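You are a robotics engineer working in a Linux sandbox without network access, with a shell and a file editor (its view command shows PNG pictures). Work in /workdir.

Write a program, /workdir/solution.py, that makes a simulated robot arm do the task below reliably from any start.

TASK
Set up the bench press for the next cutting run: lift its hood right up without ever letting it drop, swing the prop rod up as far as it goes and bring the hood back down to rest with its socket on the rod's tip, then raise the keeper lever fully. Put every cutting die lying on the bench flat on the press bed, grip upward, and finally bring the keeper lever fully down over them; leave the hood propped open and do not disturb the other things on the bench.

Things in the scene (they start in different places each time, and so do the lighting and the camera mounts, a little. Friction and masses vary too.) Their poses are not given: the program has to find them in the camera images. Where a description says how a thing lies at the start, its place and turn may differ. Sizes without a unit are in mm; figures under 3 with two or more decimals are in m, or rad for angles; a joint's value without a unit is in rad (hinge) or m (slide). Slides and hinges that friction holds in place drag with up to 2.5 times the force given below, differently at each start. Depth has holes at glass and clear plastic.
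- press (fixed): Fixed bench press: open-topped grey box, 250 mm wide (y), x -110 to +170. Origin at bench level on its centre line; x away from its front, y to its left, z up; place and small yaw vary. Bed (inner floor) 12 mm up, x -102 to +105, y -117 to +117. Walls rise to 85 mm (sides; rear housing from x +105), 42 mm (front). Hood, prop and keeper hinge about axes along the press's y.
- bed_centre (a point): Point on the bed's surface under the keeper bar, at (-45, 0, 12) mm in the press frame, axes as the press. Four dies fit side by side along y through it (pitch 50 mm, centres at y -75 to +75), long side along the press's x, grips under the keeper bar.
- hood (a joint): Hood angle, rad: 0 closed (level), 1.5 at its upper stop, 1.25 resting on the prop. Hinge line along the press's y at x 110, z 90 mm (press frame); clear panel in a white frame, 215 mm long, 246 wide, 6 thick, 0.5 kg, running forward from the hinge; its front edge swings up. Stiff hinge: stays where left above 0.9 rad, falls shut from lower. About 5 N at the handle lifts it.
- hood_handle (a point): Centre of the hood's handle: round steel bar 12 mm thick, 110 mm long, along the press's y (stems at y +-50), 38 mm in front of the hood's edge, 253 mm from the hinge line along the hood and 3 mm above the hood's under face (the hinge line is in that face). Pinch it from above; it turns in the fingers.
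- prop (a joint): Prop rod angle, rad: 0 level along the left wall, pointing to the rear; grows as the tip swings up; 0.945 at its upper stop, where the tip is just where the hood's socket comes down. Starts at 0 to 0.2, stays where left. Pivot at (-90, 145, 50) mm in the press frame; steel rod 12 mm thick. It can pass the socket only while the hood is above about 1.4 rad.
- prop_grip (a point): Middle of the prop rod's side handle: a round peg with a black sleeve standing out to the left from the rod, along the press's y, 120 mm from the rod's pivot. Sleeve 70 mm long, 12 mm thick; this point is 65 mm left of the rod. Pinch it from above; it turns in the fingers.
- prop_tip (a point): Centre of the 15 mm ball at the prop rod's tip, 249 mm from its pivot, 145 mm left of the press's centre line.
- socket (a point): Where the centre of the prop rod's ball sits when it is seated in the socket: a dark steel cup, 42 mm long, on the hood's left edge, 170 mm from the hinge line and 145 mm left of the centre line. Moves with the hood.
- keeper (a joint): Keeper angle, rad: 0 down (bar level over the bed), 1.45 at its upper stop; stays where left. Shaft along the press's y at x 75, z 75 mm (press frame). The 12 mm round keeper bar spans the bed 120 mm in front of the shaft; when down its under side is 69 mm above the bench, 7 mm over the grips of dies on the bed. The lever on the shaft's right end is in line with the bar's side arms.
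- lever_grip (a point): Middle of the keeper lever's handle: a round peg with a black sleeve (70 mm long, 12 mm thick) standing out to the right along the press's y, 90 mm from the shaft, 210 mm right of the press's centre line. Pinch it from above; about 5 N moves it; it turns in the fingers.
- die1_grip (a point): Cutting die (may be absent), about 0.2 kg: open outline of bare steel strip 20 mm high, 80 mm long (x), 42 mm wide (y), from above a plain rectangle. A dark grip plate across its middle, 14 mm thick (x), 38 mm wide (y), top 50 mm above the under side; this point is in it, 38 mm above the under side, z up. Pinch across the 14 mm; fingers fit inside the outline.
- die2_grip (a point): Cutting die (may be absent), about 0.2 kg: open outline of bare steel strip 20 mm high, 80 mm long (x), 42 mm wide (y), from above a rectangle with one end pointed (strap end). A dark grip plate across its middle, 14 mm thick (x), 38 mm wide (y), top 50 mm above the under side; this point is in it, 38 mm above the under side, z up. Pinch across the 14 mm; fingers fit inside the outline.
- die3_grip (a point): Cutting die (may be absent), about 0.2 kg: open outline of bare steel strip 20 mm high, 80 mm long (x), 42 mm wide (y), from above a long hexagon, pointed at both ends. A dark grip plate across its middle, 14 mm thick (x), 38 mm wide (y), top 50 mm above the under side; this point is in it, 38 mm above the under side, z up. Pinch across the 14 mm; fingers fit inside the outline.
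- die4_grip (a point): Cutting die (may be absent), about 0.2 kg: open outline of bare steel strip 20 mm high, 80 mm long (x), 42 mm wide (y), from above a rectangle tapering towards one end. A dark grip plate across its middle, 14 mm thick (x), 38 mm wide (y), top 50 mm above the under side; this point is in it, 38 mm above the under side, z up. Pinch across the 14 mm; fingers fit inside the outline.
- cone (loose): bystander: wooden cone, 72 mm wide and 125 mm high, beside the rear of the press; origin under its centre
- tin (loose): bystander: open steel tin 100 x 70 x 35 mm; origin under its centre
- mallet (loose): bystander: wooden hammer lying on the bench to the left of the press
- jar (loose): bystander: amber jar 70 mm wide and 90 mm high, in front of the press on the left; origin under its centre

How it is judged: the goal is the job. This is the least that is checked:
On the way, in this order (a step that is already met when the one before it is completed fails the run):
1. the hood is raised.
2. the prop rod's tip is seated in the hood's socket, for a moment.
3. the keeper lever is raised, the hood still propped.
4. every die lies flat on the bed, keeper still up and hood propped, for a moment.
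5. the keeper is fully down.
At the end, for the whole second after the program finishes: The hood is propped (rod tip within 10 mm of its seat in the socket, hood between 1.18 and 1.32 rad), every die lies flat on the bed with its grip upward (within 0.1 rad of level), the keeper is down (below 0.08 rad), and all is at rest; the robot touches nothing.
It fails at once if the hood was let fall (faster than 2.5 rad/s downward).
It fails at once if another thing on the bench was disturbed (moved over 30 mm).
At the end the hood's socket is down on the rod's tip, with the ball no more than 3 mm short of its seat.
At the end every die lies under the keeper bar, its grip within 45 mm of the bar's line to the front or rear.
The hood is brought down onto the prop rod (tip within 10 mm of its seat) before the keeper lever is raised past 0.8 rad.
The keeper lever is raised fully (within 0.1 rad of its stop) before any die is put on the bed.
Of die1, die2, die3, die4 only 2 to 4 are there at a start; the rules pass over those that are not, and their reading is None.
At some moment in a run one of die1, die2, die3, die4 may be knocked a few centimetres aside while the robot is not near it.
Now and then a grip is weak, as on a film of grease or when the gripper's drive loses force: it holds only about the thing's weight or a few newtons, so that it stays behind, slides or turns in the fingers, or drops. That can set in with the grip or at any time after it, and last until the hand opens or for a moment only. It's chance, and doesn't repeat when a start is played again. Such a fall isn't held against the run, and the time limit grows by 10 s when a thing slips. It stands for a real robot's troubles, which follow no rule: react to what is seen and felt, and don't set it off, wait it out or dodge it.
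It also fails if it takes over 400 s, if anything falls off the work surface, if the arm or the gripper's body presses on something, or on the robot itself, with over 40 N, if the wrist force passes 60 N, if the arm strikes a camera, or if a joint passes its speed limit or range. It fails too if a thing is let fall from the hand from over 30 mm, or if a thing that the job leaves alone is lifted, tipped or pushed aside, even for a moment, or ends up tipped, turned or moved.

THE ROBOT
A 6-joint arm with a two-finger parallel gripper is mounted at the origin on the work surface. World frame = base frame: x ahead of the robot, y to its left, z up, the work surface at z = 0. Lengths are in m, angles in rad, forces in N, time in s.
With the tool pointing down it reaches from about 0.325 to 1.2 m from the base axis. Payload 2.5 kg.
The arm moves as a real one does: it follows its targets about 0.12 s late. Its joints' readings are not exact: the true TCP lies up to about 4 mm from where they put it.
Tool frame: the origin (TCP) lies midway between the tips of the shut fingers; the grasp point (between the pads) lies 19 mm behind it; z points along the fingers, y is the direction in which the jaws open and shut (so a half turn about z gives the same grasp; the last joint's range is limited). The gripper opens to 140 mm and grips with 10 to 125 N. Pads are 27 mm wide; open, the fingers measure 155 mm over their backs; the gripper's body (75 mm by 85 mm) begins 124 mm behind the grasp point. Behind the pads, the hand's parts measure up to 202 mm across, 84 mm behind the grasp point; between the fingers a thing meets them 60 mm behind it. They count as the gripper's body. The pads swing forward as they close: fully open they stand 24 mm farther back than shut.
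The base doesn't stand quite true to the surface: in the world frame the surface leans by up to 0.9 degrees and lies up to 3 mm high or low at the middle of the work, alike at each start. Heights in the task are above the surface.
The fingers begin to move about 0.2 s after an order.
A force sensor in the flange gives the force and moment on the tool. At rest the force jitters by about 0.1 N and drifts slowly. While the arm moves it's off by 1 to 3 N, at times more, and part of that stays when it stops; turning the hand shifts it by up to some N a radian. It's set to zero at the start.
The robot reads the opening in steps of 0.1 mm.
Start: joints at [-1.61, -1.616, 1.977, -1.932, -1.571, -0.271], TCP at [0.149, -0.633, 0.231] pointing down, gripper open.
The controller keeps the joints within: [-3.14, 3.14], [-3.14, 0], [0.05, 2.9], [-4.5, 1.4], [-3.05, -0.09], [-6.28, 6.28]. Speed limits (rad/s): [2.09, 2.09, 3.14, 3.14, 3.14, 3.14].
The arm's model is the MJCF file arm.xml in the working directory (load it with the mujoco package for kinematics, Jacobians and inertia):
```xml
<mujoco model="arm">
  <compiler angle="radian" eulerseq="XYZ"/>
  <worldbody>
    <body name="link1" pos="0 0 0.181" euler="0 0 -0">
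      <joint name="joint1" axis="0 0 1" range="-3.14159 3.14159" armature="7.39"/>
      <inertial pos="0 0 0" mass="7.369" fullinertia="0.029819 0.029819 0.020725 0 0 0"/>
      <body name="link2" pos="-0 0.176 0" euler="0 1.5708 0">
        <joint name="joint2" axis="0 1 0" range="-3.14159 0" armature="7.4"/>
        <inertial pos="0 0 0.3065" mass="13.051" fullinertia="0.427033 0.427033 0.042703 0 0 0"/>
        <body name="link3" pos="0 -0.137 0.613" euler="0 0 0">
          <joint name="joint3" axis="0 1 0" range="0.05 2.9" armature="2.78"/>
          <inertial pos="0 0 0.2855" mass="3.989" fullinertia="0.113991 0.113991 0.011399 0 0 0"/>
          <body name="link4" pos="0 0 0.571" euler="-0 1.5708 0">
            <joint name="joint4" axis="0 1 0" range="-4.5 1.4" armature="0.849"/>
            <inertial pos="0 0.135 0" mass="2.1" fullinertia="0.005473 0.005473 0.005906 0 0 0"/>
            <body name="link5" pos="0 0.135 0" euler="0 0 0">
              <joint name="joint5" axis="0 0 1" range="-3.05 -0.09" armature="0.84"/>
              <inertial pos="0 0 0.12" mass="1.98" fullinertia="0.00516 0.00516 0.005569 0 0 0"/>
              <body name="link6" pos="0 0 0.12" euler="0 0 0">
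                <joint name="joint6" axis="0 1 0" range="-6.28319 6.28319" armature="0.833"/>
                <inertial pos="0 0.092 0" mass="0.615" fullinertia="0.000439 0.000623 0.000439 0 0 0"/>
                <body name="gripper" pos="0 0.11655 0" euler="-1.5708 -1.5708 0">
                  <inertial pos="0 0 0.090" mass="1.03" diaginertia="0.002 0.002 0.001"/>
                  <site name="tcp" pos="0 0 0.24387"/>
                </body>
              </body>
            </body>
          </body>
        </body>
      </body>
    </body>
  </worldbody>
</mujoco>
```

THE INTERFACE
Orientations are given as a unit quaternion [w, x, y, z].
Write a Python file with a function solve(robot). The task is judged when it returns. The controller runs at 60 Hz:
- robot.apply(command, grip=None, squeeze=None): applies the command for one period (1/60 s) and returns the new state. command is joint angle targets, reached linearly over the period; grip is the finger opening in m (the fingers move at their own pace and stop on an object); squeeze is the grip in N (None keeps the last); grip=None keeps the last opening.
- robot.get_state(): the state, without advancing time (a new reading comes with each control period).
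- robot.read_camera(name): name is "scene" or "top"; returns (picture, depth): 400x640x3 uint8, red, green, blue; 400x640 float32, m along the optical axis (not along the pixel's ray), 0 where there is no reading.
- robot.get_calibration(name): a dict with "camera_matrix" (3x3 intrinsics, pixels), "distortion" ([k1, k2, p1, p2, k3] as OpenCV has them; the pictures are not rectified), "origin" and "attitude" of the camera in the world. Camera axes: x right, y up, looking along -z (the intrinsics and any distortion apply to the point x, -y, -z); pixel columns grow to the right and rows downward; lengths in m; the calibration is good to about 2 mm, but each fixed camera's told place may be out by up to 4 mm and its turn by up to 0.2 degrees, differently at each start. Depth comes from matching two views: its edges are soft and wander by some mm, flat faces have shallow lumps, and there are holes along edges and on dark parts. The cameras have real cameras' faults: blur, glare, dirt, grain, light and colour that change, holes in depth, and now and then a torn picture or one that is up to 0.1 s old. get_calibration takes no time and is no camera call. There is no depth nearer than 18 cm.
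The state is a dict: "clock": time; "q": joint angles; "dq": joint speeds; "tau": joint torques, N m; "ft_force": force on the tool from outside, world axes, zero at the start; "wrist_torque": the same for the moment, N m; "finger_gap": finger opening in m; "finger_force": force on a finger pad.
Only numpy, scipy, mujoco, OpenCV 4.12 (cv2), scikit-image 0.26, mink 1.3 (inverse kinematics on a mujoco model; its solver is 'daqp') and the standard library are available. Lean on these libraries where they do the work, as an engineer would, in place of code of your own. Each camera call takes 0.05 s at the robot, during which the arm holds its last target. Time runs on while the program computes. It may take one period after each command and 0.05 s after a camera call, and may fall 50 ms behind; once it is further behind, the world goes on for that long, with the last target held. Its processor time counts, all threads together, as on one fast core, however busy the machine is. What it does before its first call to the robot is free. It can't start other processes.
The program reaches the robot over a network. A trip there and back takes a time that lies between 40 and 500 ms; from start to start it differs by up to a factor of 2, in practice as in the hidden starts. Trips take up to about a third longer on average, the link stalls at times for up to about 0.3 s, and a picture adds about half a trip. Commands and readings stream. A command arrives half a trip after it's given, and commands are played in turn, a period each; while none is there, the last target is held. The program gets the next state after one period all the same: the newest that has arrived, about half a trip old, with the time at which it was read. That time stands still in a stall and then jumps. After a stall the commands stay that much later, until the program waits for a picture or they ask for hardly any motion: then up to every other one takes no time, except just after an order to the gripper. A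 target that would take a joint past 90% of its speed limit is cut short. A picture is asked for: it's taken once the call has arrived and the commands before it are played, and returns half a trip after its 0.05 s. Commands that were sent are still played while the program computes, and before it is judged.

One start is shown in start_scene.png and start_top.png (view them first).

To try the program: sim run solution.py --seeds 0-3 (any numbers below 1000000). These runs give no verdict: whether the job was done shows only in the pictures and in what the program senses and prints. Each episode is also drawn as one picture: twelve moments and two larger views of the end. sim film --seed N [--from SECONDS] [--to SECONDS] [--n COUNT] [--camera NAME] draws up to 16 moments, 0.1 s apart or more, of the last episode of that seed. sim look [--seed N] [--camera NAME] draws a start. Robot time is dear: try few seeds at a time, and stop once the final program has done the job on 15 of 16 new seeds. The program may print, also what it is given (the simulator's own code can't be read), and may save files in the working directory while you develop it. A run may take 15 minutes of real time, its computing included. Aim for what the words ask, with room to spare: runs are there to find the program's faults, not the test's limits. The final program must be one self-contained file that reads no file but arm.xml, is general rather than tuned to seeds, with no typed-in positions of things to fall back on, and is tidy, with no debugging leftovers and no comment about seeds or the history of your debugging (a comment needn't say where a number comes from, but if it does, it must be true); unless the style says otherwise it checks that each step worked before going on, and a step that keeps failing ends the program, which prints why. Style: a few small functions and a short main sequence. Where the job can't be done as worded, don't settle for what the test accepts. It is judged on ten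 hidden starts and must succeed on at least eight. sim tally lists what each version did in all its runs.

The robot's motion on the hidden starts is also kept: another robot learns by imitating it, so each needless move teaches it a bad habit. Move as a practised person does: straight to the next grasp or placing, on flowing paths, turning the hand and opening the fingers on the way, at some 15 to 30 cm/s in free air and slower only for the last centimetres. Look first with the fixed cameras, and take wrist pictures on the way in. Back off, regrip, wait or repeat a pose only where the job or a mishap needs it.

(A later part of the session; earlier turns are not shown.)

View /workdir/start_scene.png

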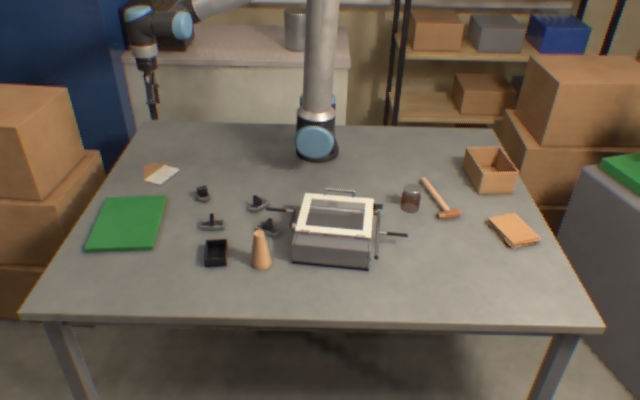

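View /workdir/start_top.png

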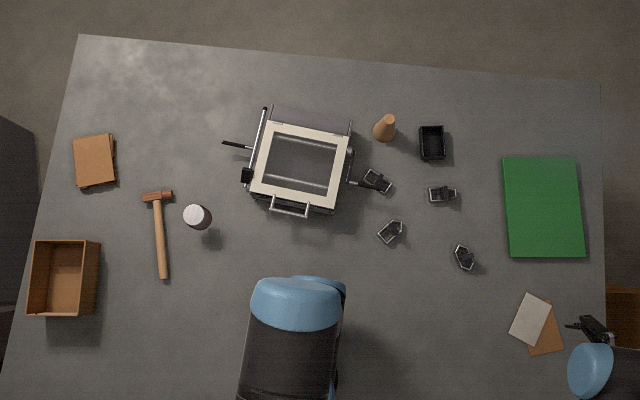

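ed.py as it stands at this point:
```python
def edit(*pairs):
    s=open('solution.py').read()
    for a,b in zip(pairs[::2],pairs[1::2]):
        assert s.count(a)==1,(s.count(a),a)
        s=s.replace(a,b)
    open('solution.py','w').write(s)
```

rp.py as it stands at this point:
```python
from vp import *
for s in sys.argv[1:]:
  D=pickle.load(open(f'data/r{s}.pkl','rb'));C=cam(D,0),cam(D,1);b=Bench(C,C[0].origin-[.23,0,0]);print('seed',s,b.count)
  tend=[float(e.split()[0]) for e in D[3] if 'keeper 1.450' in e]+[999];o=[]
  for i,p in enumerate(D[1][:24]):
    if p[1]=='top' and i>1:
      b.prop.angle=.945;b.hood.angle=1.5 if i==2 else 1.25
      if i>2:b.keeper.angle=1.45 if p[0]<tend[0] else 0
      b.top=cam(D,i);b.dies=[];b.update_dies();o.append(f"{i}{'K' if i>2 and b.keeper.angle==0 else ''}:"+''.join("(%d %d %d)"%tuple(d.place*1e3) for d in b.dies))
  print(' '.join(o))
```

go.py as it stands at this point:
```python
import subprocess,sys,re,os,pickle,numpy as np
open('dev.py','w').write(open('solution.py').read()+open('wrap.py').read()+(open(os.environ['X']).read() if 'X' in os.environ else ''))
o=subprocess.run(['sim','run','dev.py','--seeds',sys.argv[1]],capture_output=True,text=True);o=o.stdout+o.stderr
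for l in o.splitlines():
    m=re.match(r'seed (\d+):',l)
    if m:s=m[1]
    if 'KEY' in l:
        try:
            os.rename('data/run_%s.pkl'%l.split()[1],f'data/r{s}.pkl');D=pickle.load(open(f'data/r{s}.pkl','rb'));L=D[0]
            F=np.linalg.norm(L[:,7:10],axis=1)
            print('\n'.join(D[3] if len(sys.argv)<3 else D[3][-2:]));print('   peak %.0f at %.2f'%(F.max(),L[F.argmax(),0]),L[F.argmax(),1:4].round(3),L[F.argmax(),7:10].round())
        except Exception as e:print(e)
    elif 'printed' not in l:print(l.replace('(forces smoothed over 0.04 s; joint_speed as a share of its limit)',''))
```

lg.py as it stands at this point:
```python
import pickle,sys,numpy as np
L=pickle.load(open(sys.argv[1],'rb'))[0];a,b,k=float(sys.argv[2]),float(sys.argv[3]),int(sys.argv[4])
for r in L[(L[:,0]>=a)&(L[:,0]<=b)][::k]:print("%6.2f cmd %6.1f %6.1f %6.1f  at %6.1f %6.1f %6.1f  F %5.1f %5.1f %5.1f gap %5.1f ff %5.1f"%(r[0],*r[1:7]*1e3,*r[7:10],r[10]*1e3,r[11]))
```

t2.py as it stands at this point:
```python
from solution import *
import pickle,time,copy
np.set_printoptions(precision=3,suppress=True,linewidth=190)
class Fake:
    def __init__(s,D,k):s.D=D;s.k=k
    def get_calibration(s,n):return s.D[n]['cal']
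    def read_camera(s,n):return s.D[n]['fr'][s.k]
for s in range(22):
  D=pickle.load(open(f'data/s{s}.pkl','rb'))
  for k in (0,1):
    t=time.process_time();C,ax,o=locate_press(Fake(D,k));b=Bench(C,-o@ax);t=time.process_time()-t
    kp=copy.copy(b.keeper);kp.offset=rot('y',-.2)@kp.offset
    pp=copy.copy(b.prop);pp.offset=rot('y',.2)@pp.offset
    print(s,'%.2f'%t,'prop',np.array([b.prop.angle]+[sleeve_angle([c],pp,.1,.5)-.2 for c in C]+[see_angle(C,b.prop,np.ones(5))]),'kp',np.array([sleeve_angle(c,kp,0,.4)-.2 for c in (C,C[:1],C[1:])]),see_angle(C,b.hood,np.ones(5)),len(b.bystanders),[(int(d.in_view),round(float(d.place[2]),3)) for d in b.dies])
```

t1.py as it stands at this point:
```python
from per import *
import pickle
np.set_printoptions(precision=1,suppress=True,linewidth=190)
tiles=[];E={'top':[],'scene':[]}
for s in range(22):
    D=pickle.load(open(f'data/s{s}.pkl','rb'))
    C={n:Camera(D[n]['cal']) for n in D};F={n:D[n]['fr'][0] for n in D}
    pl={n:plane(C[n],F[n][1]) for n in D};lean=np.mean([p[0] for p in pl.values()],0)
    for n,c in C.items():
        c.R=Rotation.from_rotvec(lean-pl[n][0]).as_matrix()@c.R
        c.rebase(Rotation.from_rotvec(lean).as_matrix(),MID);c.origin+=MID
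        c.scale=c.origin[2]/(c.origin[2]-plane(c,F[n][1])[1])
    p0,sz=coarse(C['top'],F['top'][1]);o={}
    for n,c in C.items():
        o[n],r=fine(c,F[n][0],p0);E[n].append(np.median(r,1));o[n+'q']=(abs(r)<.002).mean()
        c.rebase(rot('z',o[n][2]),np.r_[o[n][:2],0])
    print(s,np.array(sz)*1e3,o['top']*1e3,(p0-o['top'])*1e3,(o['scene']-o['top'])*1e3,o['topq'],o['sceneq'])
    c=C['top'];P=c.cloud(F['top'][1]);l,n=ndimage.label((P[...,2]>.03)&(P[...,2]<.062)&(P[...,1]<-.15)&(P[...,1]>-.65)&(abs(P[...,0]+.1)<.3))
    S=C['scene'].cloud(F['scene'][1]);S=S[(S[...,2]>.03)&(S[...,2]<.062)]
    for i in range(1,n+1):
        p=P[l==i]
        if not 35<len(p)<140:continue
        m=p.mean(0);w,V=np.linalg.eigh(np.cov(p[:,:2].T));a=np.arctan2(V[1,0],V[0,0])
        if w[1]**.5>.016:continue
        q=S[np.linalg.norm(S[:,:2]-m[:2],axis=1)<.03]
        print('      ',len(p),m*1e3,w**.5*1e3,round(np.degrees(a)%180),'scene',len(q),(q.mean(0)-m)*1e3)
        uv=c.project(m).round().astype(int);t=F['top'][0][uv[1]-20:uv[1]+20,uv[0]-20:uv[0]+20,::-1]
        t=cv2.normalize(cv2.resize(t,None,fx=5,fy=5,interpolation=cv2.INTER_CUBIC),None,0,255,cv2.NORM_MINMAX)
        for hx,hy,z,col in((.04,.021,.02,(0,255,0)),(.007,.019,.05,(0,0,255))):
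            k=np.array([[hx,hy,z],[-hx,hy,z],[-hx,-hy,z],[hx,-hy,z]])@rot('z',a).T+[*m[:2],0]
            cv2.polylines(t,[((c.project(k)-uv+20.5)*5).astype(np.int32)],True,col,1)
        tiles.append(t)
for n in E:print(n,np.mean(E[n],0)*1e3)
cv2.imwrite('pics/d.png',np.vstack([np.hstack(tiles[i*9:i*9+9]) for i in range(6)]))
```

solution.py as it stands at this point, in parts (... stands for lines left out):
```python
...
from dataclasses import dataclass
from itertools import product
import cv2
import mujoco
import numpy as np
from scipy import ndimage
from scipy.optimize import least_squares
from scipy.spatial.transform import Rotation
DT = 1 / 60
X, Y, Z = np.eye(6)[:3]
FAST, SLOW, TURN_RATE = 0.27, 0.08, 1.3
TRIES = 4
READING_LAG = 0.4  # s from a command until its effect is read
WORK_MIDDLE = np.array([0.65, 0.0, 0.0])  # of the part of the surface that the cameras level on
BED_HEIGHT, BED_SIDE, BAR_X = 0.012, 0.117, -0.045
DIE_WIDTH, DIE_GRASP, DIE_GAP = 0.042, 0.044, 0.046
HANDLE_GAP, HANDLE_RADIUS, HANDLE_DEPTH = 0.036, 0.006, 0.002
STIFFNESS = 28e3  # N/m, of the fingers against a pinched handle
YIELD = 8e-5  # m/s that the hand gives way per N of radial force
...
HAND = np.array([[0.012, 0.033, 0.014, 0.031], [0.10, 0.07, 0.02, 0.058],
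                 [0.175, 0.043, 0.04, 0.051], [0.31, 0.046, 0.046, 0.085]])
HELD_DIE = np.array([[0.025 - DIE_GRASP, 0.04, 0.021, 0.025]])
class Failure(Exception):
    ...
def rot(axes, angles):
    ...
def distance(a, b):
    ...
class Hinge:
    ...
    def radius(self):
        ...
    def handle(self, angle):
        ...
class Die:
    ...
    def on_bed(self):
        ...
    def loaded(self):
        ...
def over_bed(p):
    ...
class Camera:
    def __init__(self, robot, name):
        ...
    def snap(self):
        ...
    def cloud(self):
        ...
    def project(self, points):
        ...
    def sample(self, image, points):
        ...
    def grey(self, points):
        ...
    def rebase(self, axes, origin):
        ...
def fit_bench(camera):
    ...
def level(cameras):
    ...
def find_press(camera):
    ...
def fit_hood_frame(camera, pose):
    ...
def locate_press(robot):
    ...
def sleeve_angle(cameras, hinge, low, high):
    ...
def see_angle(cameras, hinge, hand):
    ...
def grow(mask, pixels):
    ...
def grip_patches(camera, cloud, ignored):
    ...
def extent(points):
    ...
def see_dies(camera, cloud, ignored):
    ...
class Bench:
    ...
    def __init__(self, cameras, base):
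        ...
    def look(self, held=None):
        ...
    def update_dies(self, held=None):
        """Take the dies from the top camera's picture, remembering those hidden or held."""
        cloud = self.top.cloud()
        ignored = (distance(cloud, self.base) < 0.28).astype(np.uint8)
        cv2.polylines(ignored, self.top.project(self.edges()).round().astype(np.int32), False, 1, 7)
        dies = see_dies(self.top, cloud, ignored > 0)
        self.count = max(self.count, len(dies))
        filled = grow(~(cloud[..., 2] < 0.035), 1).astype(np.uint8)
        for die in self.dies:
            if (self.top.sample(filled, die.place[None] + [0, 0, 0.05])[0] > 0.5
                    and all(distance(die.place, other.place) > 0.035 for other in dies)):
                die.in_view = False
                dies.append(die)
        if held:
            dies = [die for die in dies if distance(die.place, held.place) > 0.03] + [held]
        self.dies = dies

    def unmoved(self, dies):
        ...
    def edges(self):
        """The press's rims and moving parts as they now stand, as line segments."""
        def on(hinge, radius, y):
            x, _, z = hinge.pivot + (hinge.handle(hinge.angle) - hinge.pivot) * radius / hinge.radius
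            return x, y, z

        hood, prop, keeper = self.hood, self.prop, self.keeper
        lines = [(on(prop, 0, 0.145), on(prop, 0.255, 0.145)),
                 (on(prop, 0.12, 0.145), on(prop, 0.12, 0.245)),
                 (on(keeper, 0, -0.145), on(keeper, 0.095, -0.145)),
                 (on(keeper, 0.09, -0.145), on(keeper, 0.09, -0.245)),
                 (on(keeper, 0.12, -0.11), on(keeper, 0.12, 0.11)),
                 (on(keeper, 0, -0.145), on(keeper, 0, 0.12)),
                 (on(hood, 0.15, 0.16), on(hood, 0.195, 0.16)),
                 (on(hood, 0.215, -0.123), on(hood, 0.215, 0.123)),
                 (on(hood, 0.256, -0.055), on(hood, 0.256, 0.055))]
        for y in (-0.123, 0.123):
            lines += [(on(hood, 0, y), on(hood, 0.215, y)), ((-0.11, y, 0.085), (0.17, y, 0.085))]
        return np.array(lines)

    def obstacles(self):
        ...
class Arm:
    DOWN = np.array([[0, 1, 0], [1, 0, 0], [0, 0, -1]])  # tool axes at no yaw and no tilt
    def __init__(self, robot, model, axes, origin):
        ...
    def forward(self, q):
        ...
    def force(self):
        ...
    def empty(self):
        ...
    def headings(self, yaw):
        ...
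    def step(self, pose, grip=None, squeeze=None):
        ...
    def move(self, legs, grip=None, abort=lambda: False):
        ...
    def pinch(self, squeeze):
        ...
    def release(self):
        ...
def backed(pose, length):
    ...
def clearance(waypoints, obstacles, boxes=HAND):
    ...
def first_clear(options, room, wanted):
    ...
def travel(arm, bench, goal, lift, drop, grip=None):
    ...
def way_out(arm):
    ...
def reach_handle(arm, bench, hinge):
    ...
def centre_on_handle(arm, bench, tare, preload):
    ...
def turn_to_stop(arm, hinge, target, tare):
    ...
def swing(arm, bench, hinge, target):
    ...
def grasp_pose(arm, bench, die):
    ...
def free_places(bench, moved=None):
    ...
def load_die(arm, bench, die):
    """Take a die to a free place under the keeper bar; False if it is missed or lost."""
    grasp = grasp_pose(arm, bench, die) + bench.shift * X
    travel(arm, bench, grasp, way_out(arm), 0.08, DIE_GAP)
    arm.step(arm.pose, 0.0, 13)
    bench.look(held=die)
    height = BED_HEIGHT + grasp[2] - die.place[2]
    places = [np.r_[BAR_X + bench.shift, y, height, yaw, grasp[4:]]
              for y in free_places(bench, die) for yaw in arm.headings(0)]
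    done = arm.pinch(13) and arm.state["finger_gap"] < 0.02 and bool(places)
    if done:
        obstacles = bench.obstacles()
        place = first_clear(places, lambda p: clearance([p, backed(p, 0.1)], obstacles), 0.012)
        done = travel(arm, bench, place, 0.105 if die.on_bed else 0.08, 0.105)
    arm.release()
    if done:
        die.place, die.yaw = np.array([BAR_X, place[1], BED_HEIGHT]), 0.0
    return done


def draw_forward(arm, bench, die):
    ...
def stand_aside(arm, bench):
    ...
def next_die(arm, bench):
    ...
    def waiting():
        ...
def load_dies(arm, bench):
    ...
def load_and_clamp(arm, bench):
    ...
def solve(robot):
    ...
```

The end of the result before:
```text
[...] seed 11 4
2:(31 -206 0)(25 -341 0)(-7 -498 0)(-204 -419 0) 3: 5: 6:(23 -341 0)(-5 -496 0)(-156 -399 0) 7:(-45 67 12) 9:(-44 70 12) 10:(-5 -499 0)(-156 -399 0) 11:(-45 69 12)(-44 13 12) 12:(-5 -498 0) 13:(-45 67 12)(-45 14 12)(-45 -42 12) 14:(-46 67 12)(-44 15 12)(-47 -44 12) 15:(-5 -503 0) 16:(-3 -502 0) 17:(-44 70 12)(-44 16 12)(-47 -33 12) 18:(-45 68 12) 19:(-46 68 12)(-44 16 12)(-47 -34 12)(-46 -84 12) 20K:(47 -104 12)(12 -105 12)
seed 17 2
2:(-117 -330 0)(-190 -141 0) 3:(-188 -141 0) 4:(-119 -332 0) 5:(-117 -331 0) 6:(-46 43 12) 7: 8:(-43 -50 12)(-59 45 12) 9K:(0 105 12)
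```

```bash
cd /workdir; python - <<'E'
from ed import edit
edit("""        for y in (-0.123, 0.123):
            lines += [(on(hood, 0, y), on(hood, 0.215, y)), ((-0.11, y, 0.085), (0.17, y, 0.085))]
""","""        for side in (-1, 1):
            lines += [(on(hood, 0, 0.123 * side), on(hood, 0.215, 0.123 * side)),
                      (on(keeper, 0, 0.107 * side), on(keeper, 0.12, 0.107 * side)),
                      ((-0.11, 0.123 * side, 0.085), (0.17, 0.123 * side, 0.085))]
""",
"max(self.count, len(dies))","max(self.count, sum(not die.on_bed for die in dies))",
"""arm.state["finger_gap"] < 0.02 and bool(places)
""","""arm.state["finger_gap"] < 0.02 and bool(places)
    if arm.empty():
        bench.dies.remove(die)
""")
E
python rp.py 0 1 2 3 10 11 17 | grep -oE "(^2:[^:]*|[0-9]+K:.*)"; python go.py 30-35 q
```

```text
2:(77 -320 0)(-29 -188 0)(-33 -393 0)(-135 -308 0) 3
14K:
2:(-25 -369 0)(-127 -459 0)(-166 -212 0)(-286 -302 0) 3
2:(92 -497 0)(41 -320 0)(-36 -426 0)(-45 -578 0) 3
15K:(-62 45 12)
2:(9 -398 0)(-158 -306 0)(-169 -447 0) 3
11K:
2:(125 -272 0)(25 -452 0)(-90 -405 0)(-201 -420 0) 3
2:(31 -206 0)(25 -341 0)(-7 -498 0)(-204 -419 0) 3
20K:
2:(-117 -330 0)(-190 -141 0) 3
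9K:
seed 30: ran (59.7 s, 0.23 s of it while the program computed)
  peaks : {'wrist_N': 32.76, 'joint_speed': 0.42}
 57.17 look 10 (-43 41 12 -2 hid) (-44 85 12 0 hid)
 57.17 END [1.24, 0.942, 0.028]
   peak 24 at 31.47 [ 0.073 -0.21   0.171] [-22.  -0.   9.]
    The press is set up with 2 dies.
seed 31: stopped at 40.61 s: the force at the wrist passed 60 N (40.61 s, 0.05 s of it while the program computed)
  peaks : {'wrist_N': 70.93, 'joint_speed': 0.37}
 37.03 die [-0.224 -0.435  0.   ] -> [-0.049  0.069  0.056 -3.142  0.     0.   ] True Fmax 21 Fend [ 0.3 -0.6 -2.9]
 37.03 look 5 (-45 -447 0 -31) (-179 -556 0 19) (-45 69 12 0 hid)
   peak 26 at 5.73 [-0.148  0.     0.098] [-18.  -2.  18.]
seed 32: ran (57.21 s, 0.22 s of it while the program computed)
  peaks : {'wrist_N': 24.67, 'joint_speed': 0.44}
 55.04 look 10 (-44 44 12 0 hid) (-44 -48 12 0 hid)
 55.04 END [1.25, 0.944, 0.0]
   peak 22 at 53.97 [-0.011 -0.21   0.067] [-10.  -1.  20.]
    The press is set up with 2 dies.
seed 33: ran (69.73 s, 0.23 s of it while the program computed)
  peaks : {'wrist_N': 26.15, 'joint_speed': 0.39}
 67.27 look 14 (-59 88 12 1) (-44 -10 12 0 hid) (-42 -74 12 -4 hid)
 67.27 END [1.25, 0.944, 0.0]
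   peak 24 at 31.28 [ 0.068 -0.21   0.172] [-22.   1.   9.]
    A die did not reach the bed; looking for it.
    The press is set up with 3 dies.
seed 34: ran (70.22 s, 0.21 s of it while the program computed)
  peaks : {'wrist_N': 29.17, 'joint_speed': 0.41}
 67.97 look 14 (-42 -91 12 11 hid) (-44 -39 12 -2 hid) (-45 26 12 10 hid) (-44 80 12 0 hid)
 67.97 END [1.24, 0.942, nan]
   peak 29 at 16.96 [-0.017  0.21   0.15 ] [ 19.   2. -21.]
    The press is set up with 4 dies.
seed 35: ran (56.5 s, 0.19 s of it while the program computed)
  peaks : {'wrist_N': 28.25, 'joint_speed': 0.42}
 54.27 look 10 (-43 -50 12 -2 hid) (-42 43 12 4 hid)
 54.27 END [1.25, 0.942, 0.0]
   peak 24 at 5.11 [-0.143  0.     0.091] [24.  1. -2.]
    The press is set up with 2 dies.
seed 30 drawn, picture: /workdir/pics/film_39_30.png
seed 31 drawn, picture: /workdir/pics/film_39_31.png
seed 32 drawn, picture: /workdir/pics/film_39_32.png
seed 33 drawn, picture: /workdir/pics/film_39_33.png
seed 34 drawn, picture: /workdir/pics/film_39_34.png
seed 35 drawn, picture: /workdir/pics/film_39_35.png
6 run
```

```bash
cd /workdir; cat > ev.py <<'E'
import pickle,sys
for s in sys.argv[1:]:print(s);print('\n'.join(pickle.load(open(f'data/r{s}.pkl','rb'))[3]))
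E
python ev.py 31 30 33 34; python lg.py data/r31.pkl 39.3 41 4; sim film --seed 31 --from 37 --to 40.6 --n 12 --camera scene
```

```text
31
  5.54 shift -5.0
  9.96 turn hood 0.000->1.507 True T 4.4 Fr [18 -2 -7 -6 -4 -1  1  1  1  0 -1 -2 -2  0] max 26 pinch 25
 13.90 shift -5.5
 16.50 turn prop 0.128->0.949 True T 2.6 Fr [-2  3  2  0  0  0 -1 -1] max 11 pinch 10
 16.62 look 2 (-47 -449 0 -30) (-181 -555 0 17) (-221 -433 0 -14)
 21.60 turn hood 1.500->1.242 True T 1.6 Fr [1 0 2 1 2] max 9 pinch 8
 25.28 shift -3.9
 29.62 turn keeper 0.000->1.477 True T 4.3 Fr [-14   0  -5  -4  -1   1   6  12  11   6   2   2   1] max 17 pinch 21
 29.75 look 3 (-180 -556 0 16) (-224 -435 0 -6) (-47 -449 0 -30 hid)
 32.79 look 4 (-44 -449 0 -35) (-180 -556 0 16 hid) (-224 -435 0 -6 hid)
 37.03 die [-0.224 -0.435  0.   ] -> [-0.049  0.069  0.056 -3.142  0.     0.   ] True Fmax 21 Fend [ 0.3 -0.6 -2.9]
 37.03 look 5 (-45 -447 0 -31) (-179 -556 0 19) (-45 69 12 0 hid)
30
  6.12 shift 6.3
 10.56 turn hood 0.000->1.509 True T 4.5 Fr [-18 -18  -3   0   5   9  18  15   6   1   0   1  -1   1] max 21 pinch 20
 14.62 shift 6.0
 17.13 turn prop 0.144->0.949 True T 2.5 Fr [-2  2  1  0  0 -2 -3 -2] max 12 pinch 6
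 17.25 look 2 (32 -547 0 -3) (-50 -431 0 -25)
 23.34 turn hood 1.500->1.235 True T 2.2 Fr [ 1  1 -1  2  2  1 -1] max 10 pinch 4
 27.15 shift 6.5
 31.33 turn keeper 0.068->1.479 True T 4.2 Fr [-5 -3 -4 -3  0  4 10 15  9  2  0 -1  4] max 19 pinch 8
 31.47 look 3 (32 -545 0 -11) (-50 -431 0 -25 hid)
 34.44 look 4 (-51 -431 0 -24) (32 -545 0 -11 hid)
 39.08 die [ 0.032 -0.545  0.   ] -> [-0.039  0.046  0.056 -3.142  0.     0.   ] True Fmax 24 Fend [ 0.1  0.6 -2.6]
 39.08 look 5 (-48 -433 0 -20) (-45 46 12 0 hid)
 42.80 look 6 (-43 40 12 -5) (-48 -433 0 -20 hid)
 47.12 die [-0.048 -0.434  0.   ] -> [-0.039  0.089  0.056 -3.142  0.     0.   ] True Fmax 7 Fend [ 0.3  1.2 -3.9]
 47.12 look 7 (-43 40 12 -5 hid) (-45 89 12 0 hid)
 50.56 look 8 (-43 41 12 -2) (-44 85 12 0)
 55.81 turn keeper 1.450->-0.071 True T 4.0 Fr [ 1  0  4  1  0 -1  0  2  2  2  3  3] max 14 pinch 4
 55.93 look 9 (-43 41 12 -2 hid) (-44 85 12 0 hid)
 57.17 look 10 (-43 41 12 -2 hid) (-44 85 12 0 hid)
 57.17 END [1.24, 0.942, 0.028]
33
  5.78 shift 1.1
 10.03 turn hood 0.000->1.507 True T 4.2 Fr [-8 -1 -3 -2  2  8 13 13  5  0  0 -1 -1] max 16 pinch 23
 14.75 shift 0.1
 17.39 turn prop 0.104->0.949 True T 2.6 Fr [-6  1  2  0 -3 -4 -5 -5] max 14 pinch 18
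 17.53 look 2 (67 -510 0 43) (-44 -479 0 73) (-234 -452 0 41)
 22.93 turn hood 1.500->1.240 True T 1.7 Fr [ 1  1  0  1  2 -1] max 9 pinch 9
 26.66 shift 2.0
 31.16 turn keeper 0.032->1.480 True T 4.5 Fr [-15  -1  -3  -1   2   5   9  17  17  15   3  -2  -1   3] max 22 pinch 22
 31.28 look 3 (68 -509 0 45) (-44 -481 0 76) (-233 -452 0 41)
 34.46 look 4 (70 -509 0 45) (-43 -480 0 70) (-233 -452 0 41 hid)
 38.84 die [-0.234 -0.453  0.   ] -> [-0.043  0.069  0.056 -3.142  0.     0.   ] True Fmax 24 Fend [ 0.3 -0.9 -2. ]
 38.84 look 5 (70 -511 0 46) (-45 -480 0 71) (-45 69 12 0 hid)
 42.72 look 6 (-44 64 12 0) (70 -511 0 46 hid) (-45 -480 0 71 hid)
 46.83 die [-0.046 -0.481  0.   ] -> [-0.043 -0.003  0.056 -3.142  0.     0.   ] True Fmax 11 Fend [ 0.5 -1.1 -3. ]
 46.83 look 7 (69 -511 0 45) (-44 64 12 0 hid) (-45 -3 12 0 hid)
 50.67 look 8 (-45 64 12 3) (-46 -10 12 -3) (69 -511 0 45 hid)
 52.47 die [ 0.069 -0.512  0.   ] -> [ 0.045 -0.451  0.133 -2.526  0.     0.   ] False Fmax 5 Fend [ 1.2 -1.6 -0.2]
 54.61 look 10 (-43 66 12 -2) (-46 -11 12 -3) (69 -511 0 45 hid)
 58.70 die [ 0.069 -0.512  0.   ] -> [-0.043 -0.075  0.056 -3.142  0.     0.   ] True Fmax 6 Fend [-0.3  0.4 -2.4]
 58.70 look 11 (-45 64 12 3) (-46 -11 12 -3 hid) (-45 -74 12 0 hid)
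 61.27 look 12 (-44 -10 12 0) (-57 87 12 7) (-42 -74 12 -4)
 66.01 turn keeper 1.450->-0.062 True T 3.7 Fr [1 1 2 4 0 0 0 2 2 2 2 4] max 11 pinch 1
 66.16 look 13 (-59 86 12 -1) (-44 -10 12 0 hid) (-42 -74 12 -4 hid)
 67.27 look 14 (-59 88 12 1) (-44 -10 12 0 hid) (-42 -74 12 -4 hid)
 67.27 END [1.25, 0.944, 0.0]
34
  5.62 shift 4.4
  9.82 turn hood 0.000->1.506 True T 4.2 Fr [-19  -5  -3   0   6  10  12   7   0  -1  -2  -1   0] max 21 pinch 25
 13.74 shift 4.1
 16.82 turn prop 0.088->0.955 True T 3.0 Fr [-2  3  2  1  1 -1  0 -2 -2 -1] max 18 pinch 7
 16.96 look 2 (73 -396 0 80) (-41 -363 0 14) (-100 -524 0 21) (-226 -431 0 48)
 22.48 turn hood 1.500->1.239 True T 1.9 Fr [1 0 1 1 1 0] max 9 pinch 6
 26.16 shift 4.5
 30.29 turn keeper 0.072->1.479 True T 4.2 Fr [-3 -2 -2  1  6 12 17 15  9  4  2  1  4] max 18 pinch 8
 30.43 look 3 (-102 -524 0 25) (-226 -430 0 45) (73 -396 0 80 hid) (-41 -363 0 14 hid)
 33.46 look 4 (72 -397 0 78) (-41 -364 0 8) (-100 -521 0 26) (-226 -430 0 45 hid)
 37.74 die [-0.226 -0.431  0.   ] -> [-0.041  0.083  0.056 -3.142  0.     0.   ] True Fmax 22 Fend [ 0.3  0.6 -1.9]
 37.74 look 5 (73 -396 0 76) (-39 -364 0 10) (-102 -523 0 30) (-45 82 12 0 hid)
 41.17 look 6 (-44 81 12 2) (73 -396 0 76 hid) (-102 -523 0 30 hid) (-39 -364 0 10 hid)
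 44.88 die [-0.04  -0.364  0.   ] -> [-0.041  0.027  0.056 -3.142  0.     0.   ] True Fmax 12 Fend [-0.4  0.2 -2.2]
 44.88 look 7 (71 -397 0 81) (-102 -525 0 24) (-44 81 12 2 hid) (-45 26 12 0 hid)
 48.43 look 8 (-43 22 12 -4) (-45 79 12 6) (-102 -525 0 24 hid) (71 -397 0 81 hid)
 52.18 die [ 0.072 -0.398  0.   ] -> [-0.041 -0.031  0.056 -3.142  0.     0.   ] True Fmax 18 Fend [-0.3  1.6 -2.2]
 52.18 look 9 (-104 -522 0 24) (-43 22 12 -4 hid) (-45 79 12 6 hid) (-45 -30 12 0 hid)
 55.87 look 10 (-43 -37 12 -7) (-45 24 12 6) (-44 80 12 0) (-104 -522 0 24 hid)
 59.67 die [-0.104 -0.523  0.   ] -> [-0.041 -0.088  0.056 -3.142  0.     0.   ] True Fmax 18 Fend [ 0.  -0.2 -2.5]
 59.67 look 11 (-44 80 12 1) (-43 -37 12 -7 hid) (-45 24 12 6 hid) (-45 -87 12 0 hid)
 62.20 look 12 (-42 -91 12 11) (-44 -39 12 -2) (-45 26 12 10) (-44 80 12 0)
 66.77 turn keeper 1.450->-0.060 True T 3.7 Fr [ 1 -2  4  0  1 -2 -1  1  1  2  2  4] max 11 pinch 1
 66.88 look 13 (-42 -91 12 11 hid) (-44 -39 12 -2 hid) (-45 26 12 10 hid) (-44 80 12 0 hid)
 67.97 look 14 (-42 -91 12 11 hid) (-44 -39 12 -2 hid) (-45 26 12 10 hid) (-44 80 12 0 hid)
 67.97 END [1.24, 0.942, nan]
 39.31 cmd  -49.4 -283.0  127.5  at  -49.0 -191.8  129.4  F   1.5  -2.8   0.7 gap  46.0 ff   0.0
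 39.38 cmd  -49.5 -300.8  127.1  at  -49.0 -211.9  129.0  F  -1.5  -0.6  -0.7 gap  46.0 ff   0.0
 39.43 cmd  -49.5 -318.7  126.8  at  -49.0 -225.2  128.8  F   0.3  -0.8   1.1 gap  46.0 ff   0.0
 39.50 cmd  -49.5 -336.5  126.4  at  -49.1 -243.0  128.4  F   0.6  -1.8  -0.2 gap  46.0 ff   0.0
 39.58 cmd  -49.5 -354.3  126.0  at  -49.1 -263.1  128.0  F   0.3  -0.9   0.8 gap  46.0 ff   0.0
 39.63 cmd  -49.6 -372.1  125.6  at  -49.1 -278.7  127.6  F   1.4  -0.4   1.2 gap  46.0 ff   0.0
 39.73 cmd  -49.6 -389.9  125.2  at  -49.2 -303.2  127.1  F  -0.4  -1.5  -1.0 gap  46.0 ff   0.0
 39.79 cmd  -49.6 -407.4  124.6  at  -49.2 -321.0  126.8  F  -0.9  -0.7  -1.5 gap  46.0 ff   0.0
 39.86 cmd  -49.7 -423.3  122.7  at  -49.2 -338.8  126.4  F   0.7  -1.5  -0.9 gap  46.0 ff   0.0
 39.93 cmd  -49.7 -435.6  118.2  at  -49.3 -358.9  126.0  F  -0.7   0.1  -1.0 gap  46.0 ff   0.0
 40.00 cmd  -49.7 -443.3  110.3  at  -49.3 -376.7  125.6  F   0.2  -1.3  -1.1 gap  46.0 ff   0.0
 40.06 cmd  -49.7 -446.9   99.3  at  -49.3 -392.2  125.2  F   0.3  -0.9  -0.3 gap  46.0 ff   0.0
 40.12 cmd  -49.7 -447.8   86.6  at  -49.3 -409.1  124.1  F   0.9  -3.0   2.3 gap  46.0 ff   0.0
 40.17 cmd  -49.7 -447.9   74.3  at  -49.3 -420.5  122.4  F  -0.6  -2.8  -0.1 gap  46.0 ff   0.0
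 40.26 cmd  -49.7 -447.9   63.8  at  -49.3 -435.4  116.3  F  -0.1  -3.8   1.2 gap  46.0 ff   0.0
 40.30 cmd  -49.7 -447.9   55.8  at  -49.3 -440.4  111.5  F   0.8  -4.4   0.6 gap  46.0 ff   0.0
 40.37 cmd  -49.7 -447.9   50.2  at  -49.3 -445.2  101.3  F   0.4  -3.1   1.2 gap  46.0 ff   0.0
 40.46 cmd  -49.7 -447.9   46.8  at  -49.5 -447.5   84.9  F   0.2  -2.6   0.3 gap  46.0 ff   0.0
picture: /workdir/pics/part_0_31.png
```

View /workdir/pics/part_0_31.png

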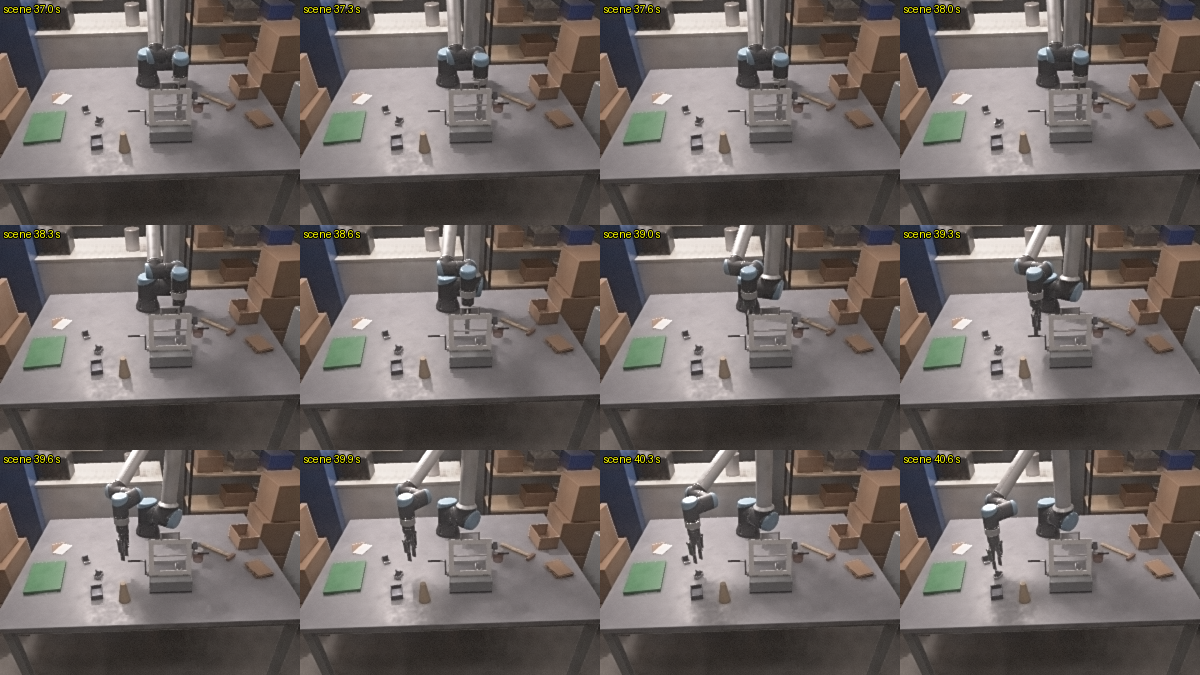

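```bash
cd /workdir; cat > t4.py <<'E'
exec(open('t2.py').read().split('for s in')[0])
def rims(camera,place,yaw):
    shifts,yaws=np.arange(-.007,.0071,.0005),yaw+np.arange(-.2,.21,.025)
    along=np.r_[-.024:-.009:.003,.009:.025:.003]
    pts=np.array([[[(x,side*(.0202+d),.02) for x in along] for side in(-1,1)] for d in(-.004,0,.004)])
    P=np.array([(pts+shifts[:,None,None,None,None]*Y[:3])@rot('z',a).T+place for a in yaws])
    g=camera.grey(P);sc=np.tanh((g[:,:,1]-(g[:,:,0]+g[:,:,2])/2)/g.std()).mean((2,3))
    i,j=np.unravel_index(sc.argmax(),sc.shape);return shifts[j],yaws[i],sc.max()
R=[];tiles=[]
for s in range(22):
  D=pickle.load(open(f'data/s{s}.pkl','rb'));C,ax,o=locate_press(Fake(D,0));b=Bench(C,-o@ax);c=C[0]
  for d in b.dies:
    sh,a,q=rims(c,d.place,d.yaw);ay=rot('z',a)[:,1];v=(c.origin-d.place)/c.origin[2]
    R.append([sh*1e3,np.degrees(a-d.yaw),q,v@ay,*ay[:2]]);m=d.place+sh*ay
    uv=c.project(m).round().astype(int);t=c.picture[uv[1]-20:uv[1]+20,uv[0]-20:uv[0]+20,::-1]
    t=cv2.normalize(cv2.resize(t,None,fx=4,fy=4,interpolation=cv2.INTER_CUBIC),None,0,255,cv2.NORM_MINMAX)
    k=np.array([[1,1,1],[-1,1,1],[-1,-1,1],[1,-1,1]])*[.04,.0202,.02]@rot('z',a).T+m
    cv2.polylines(t,[((c.project(k)-uv+20.5)*4).astype(np.int32)],True,(0,0,255),1);cv2.putText(t,'%.2f'%q,(2,14),0,.5,(0,255,0));tiles.append(t)
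R=np.array(R);print(len(R),R[:,:3].std(0),abs(R[:,:2]).max(0),np.sort(R[:,2])[:8]);w=np.linalg.lstsq(R[:,3:],R[:,0])[0];print(w,(R[:,0]-R[:,3:]@w).std())
cv2.imwrite('pics/d.png',np.vstack([np.hstack(tiles[i*12:i*12+12]) for i in range(6)]))
E
python t4.py
```

View /workdir/pics/d.png

```text
75 [2.418 5.859 0.159] [ 7.    11.459] [0.127 0.173 0.182 0.216 0.234 0.256 0.274 0.3  ]
[-7.414 -0.887  0.495] 2.3576935000774726
```

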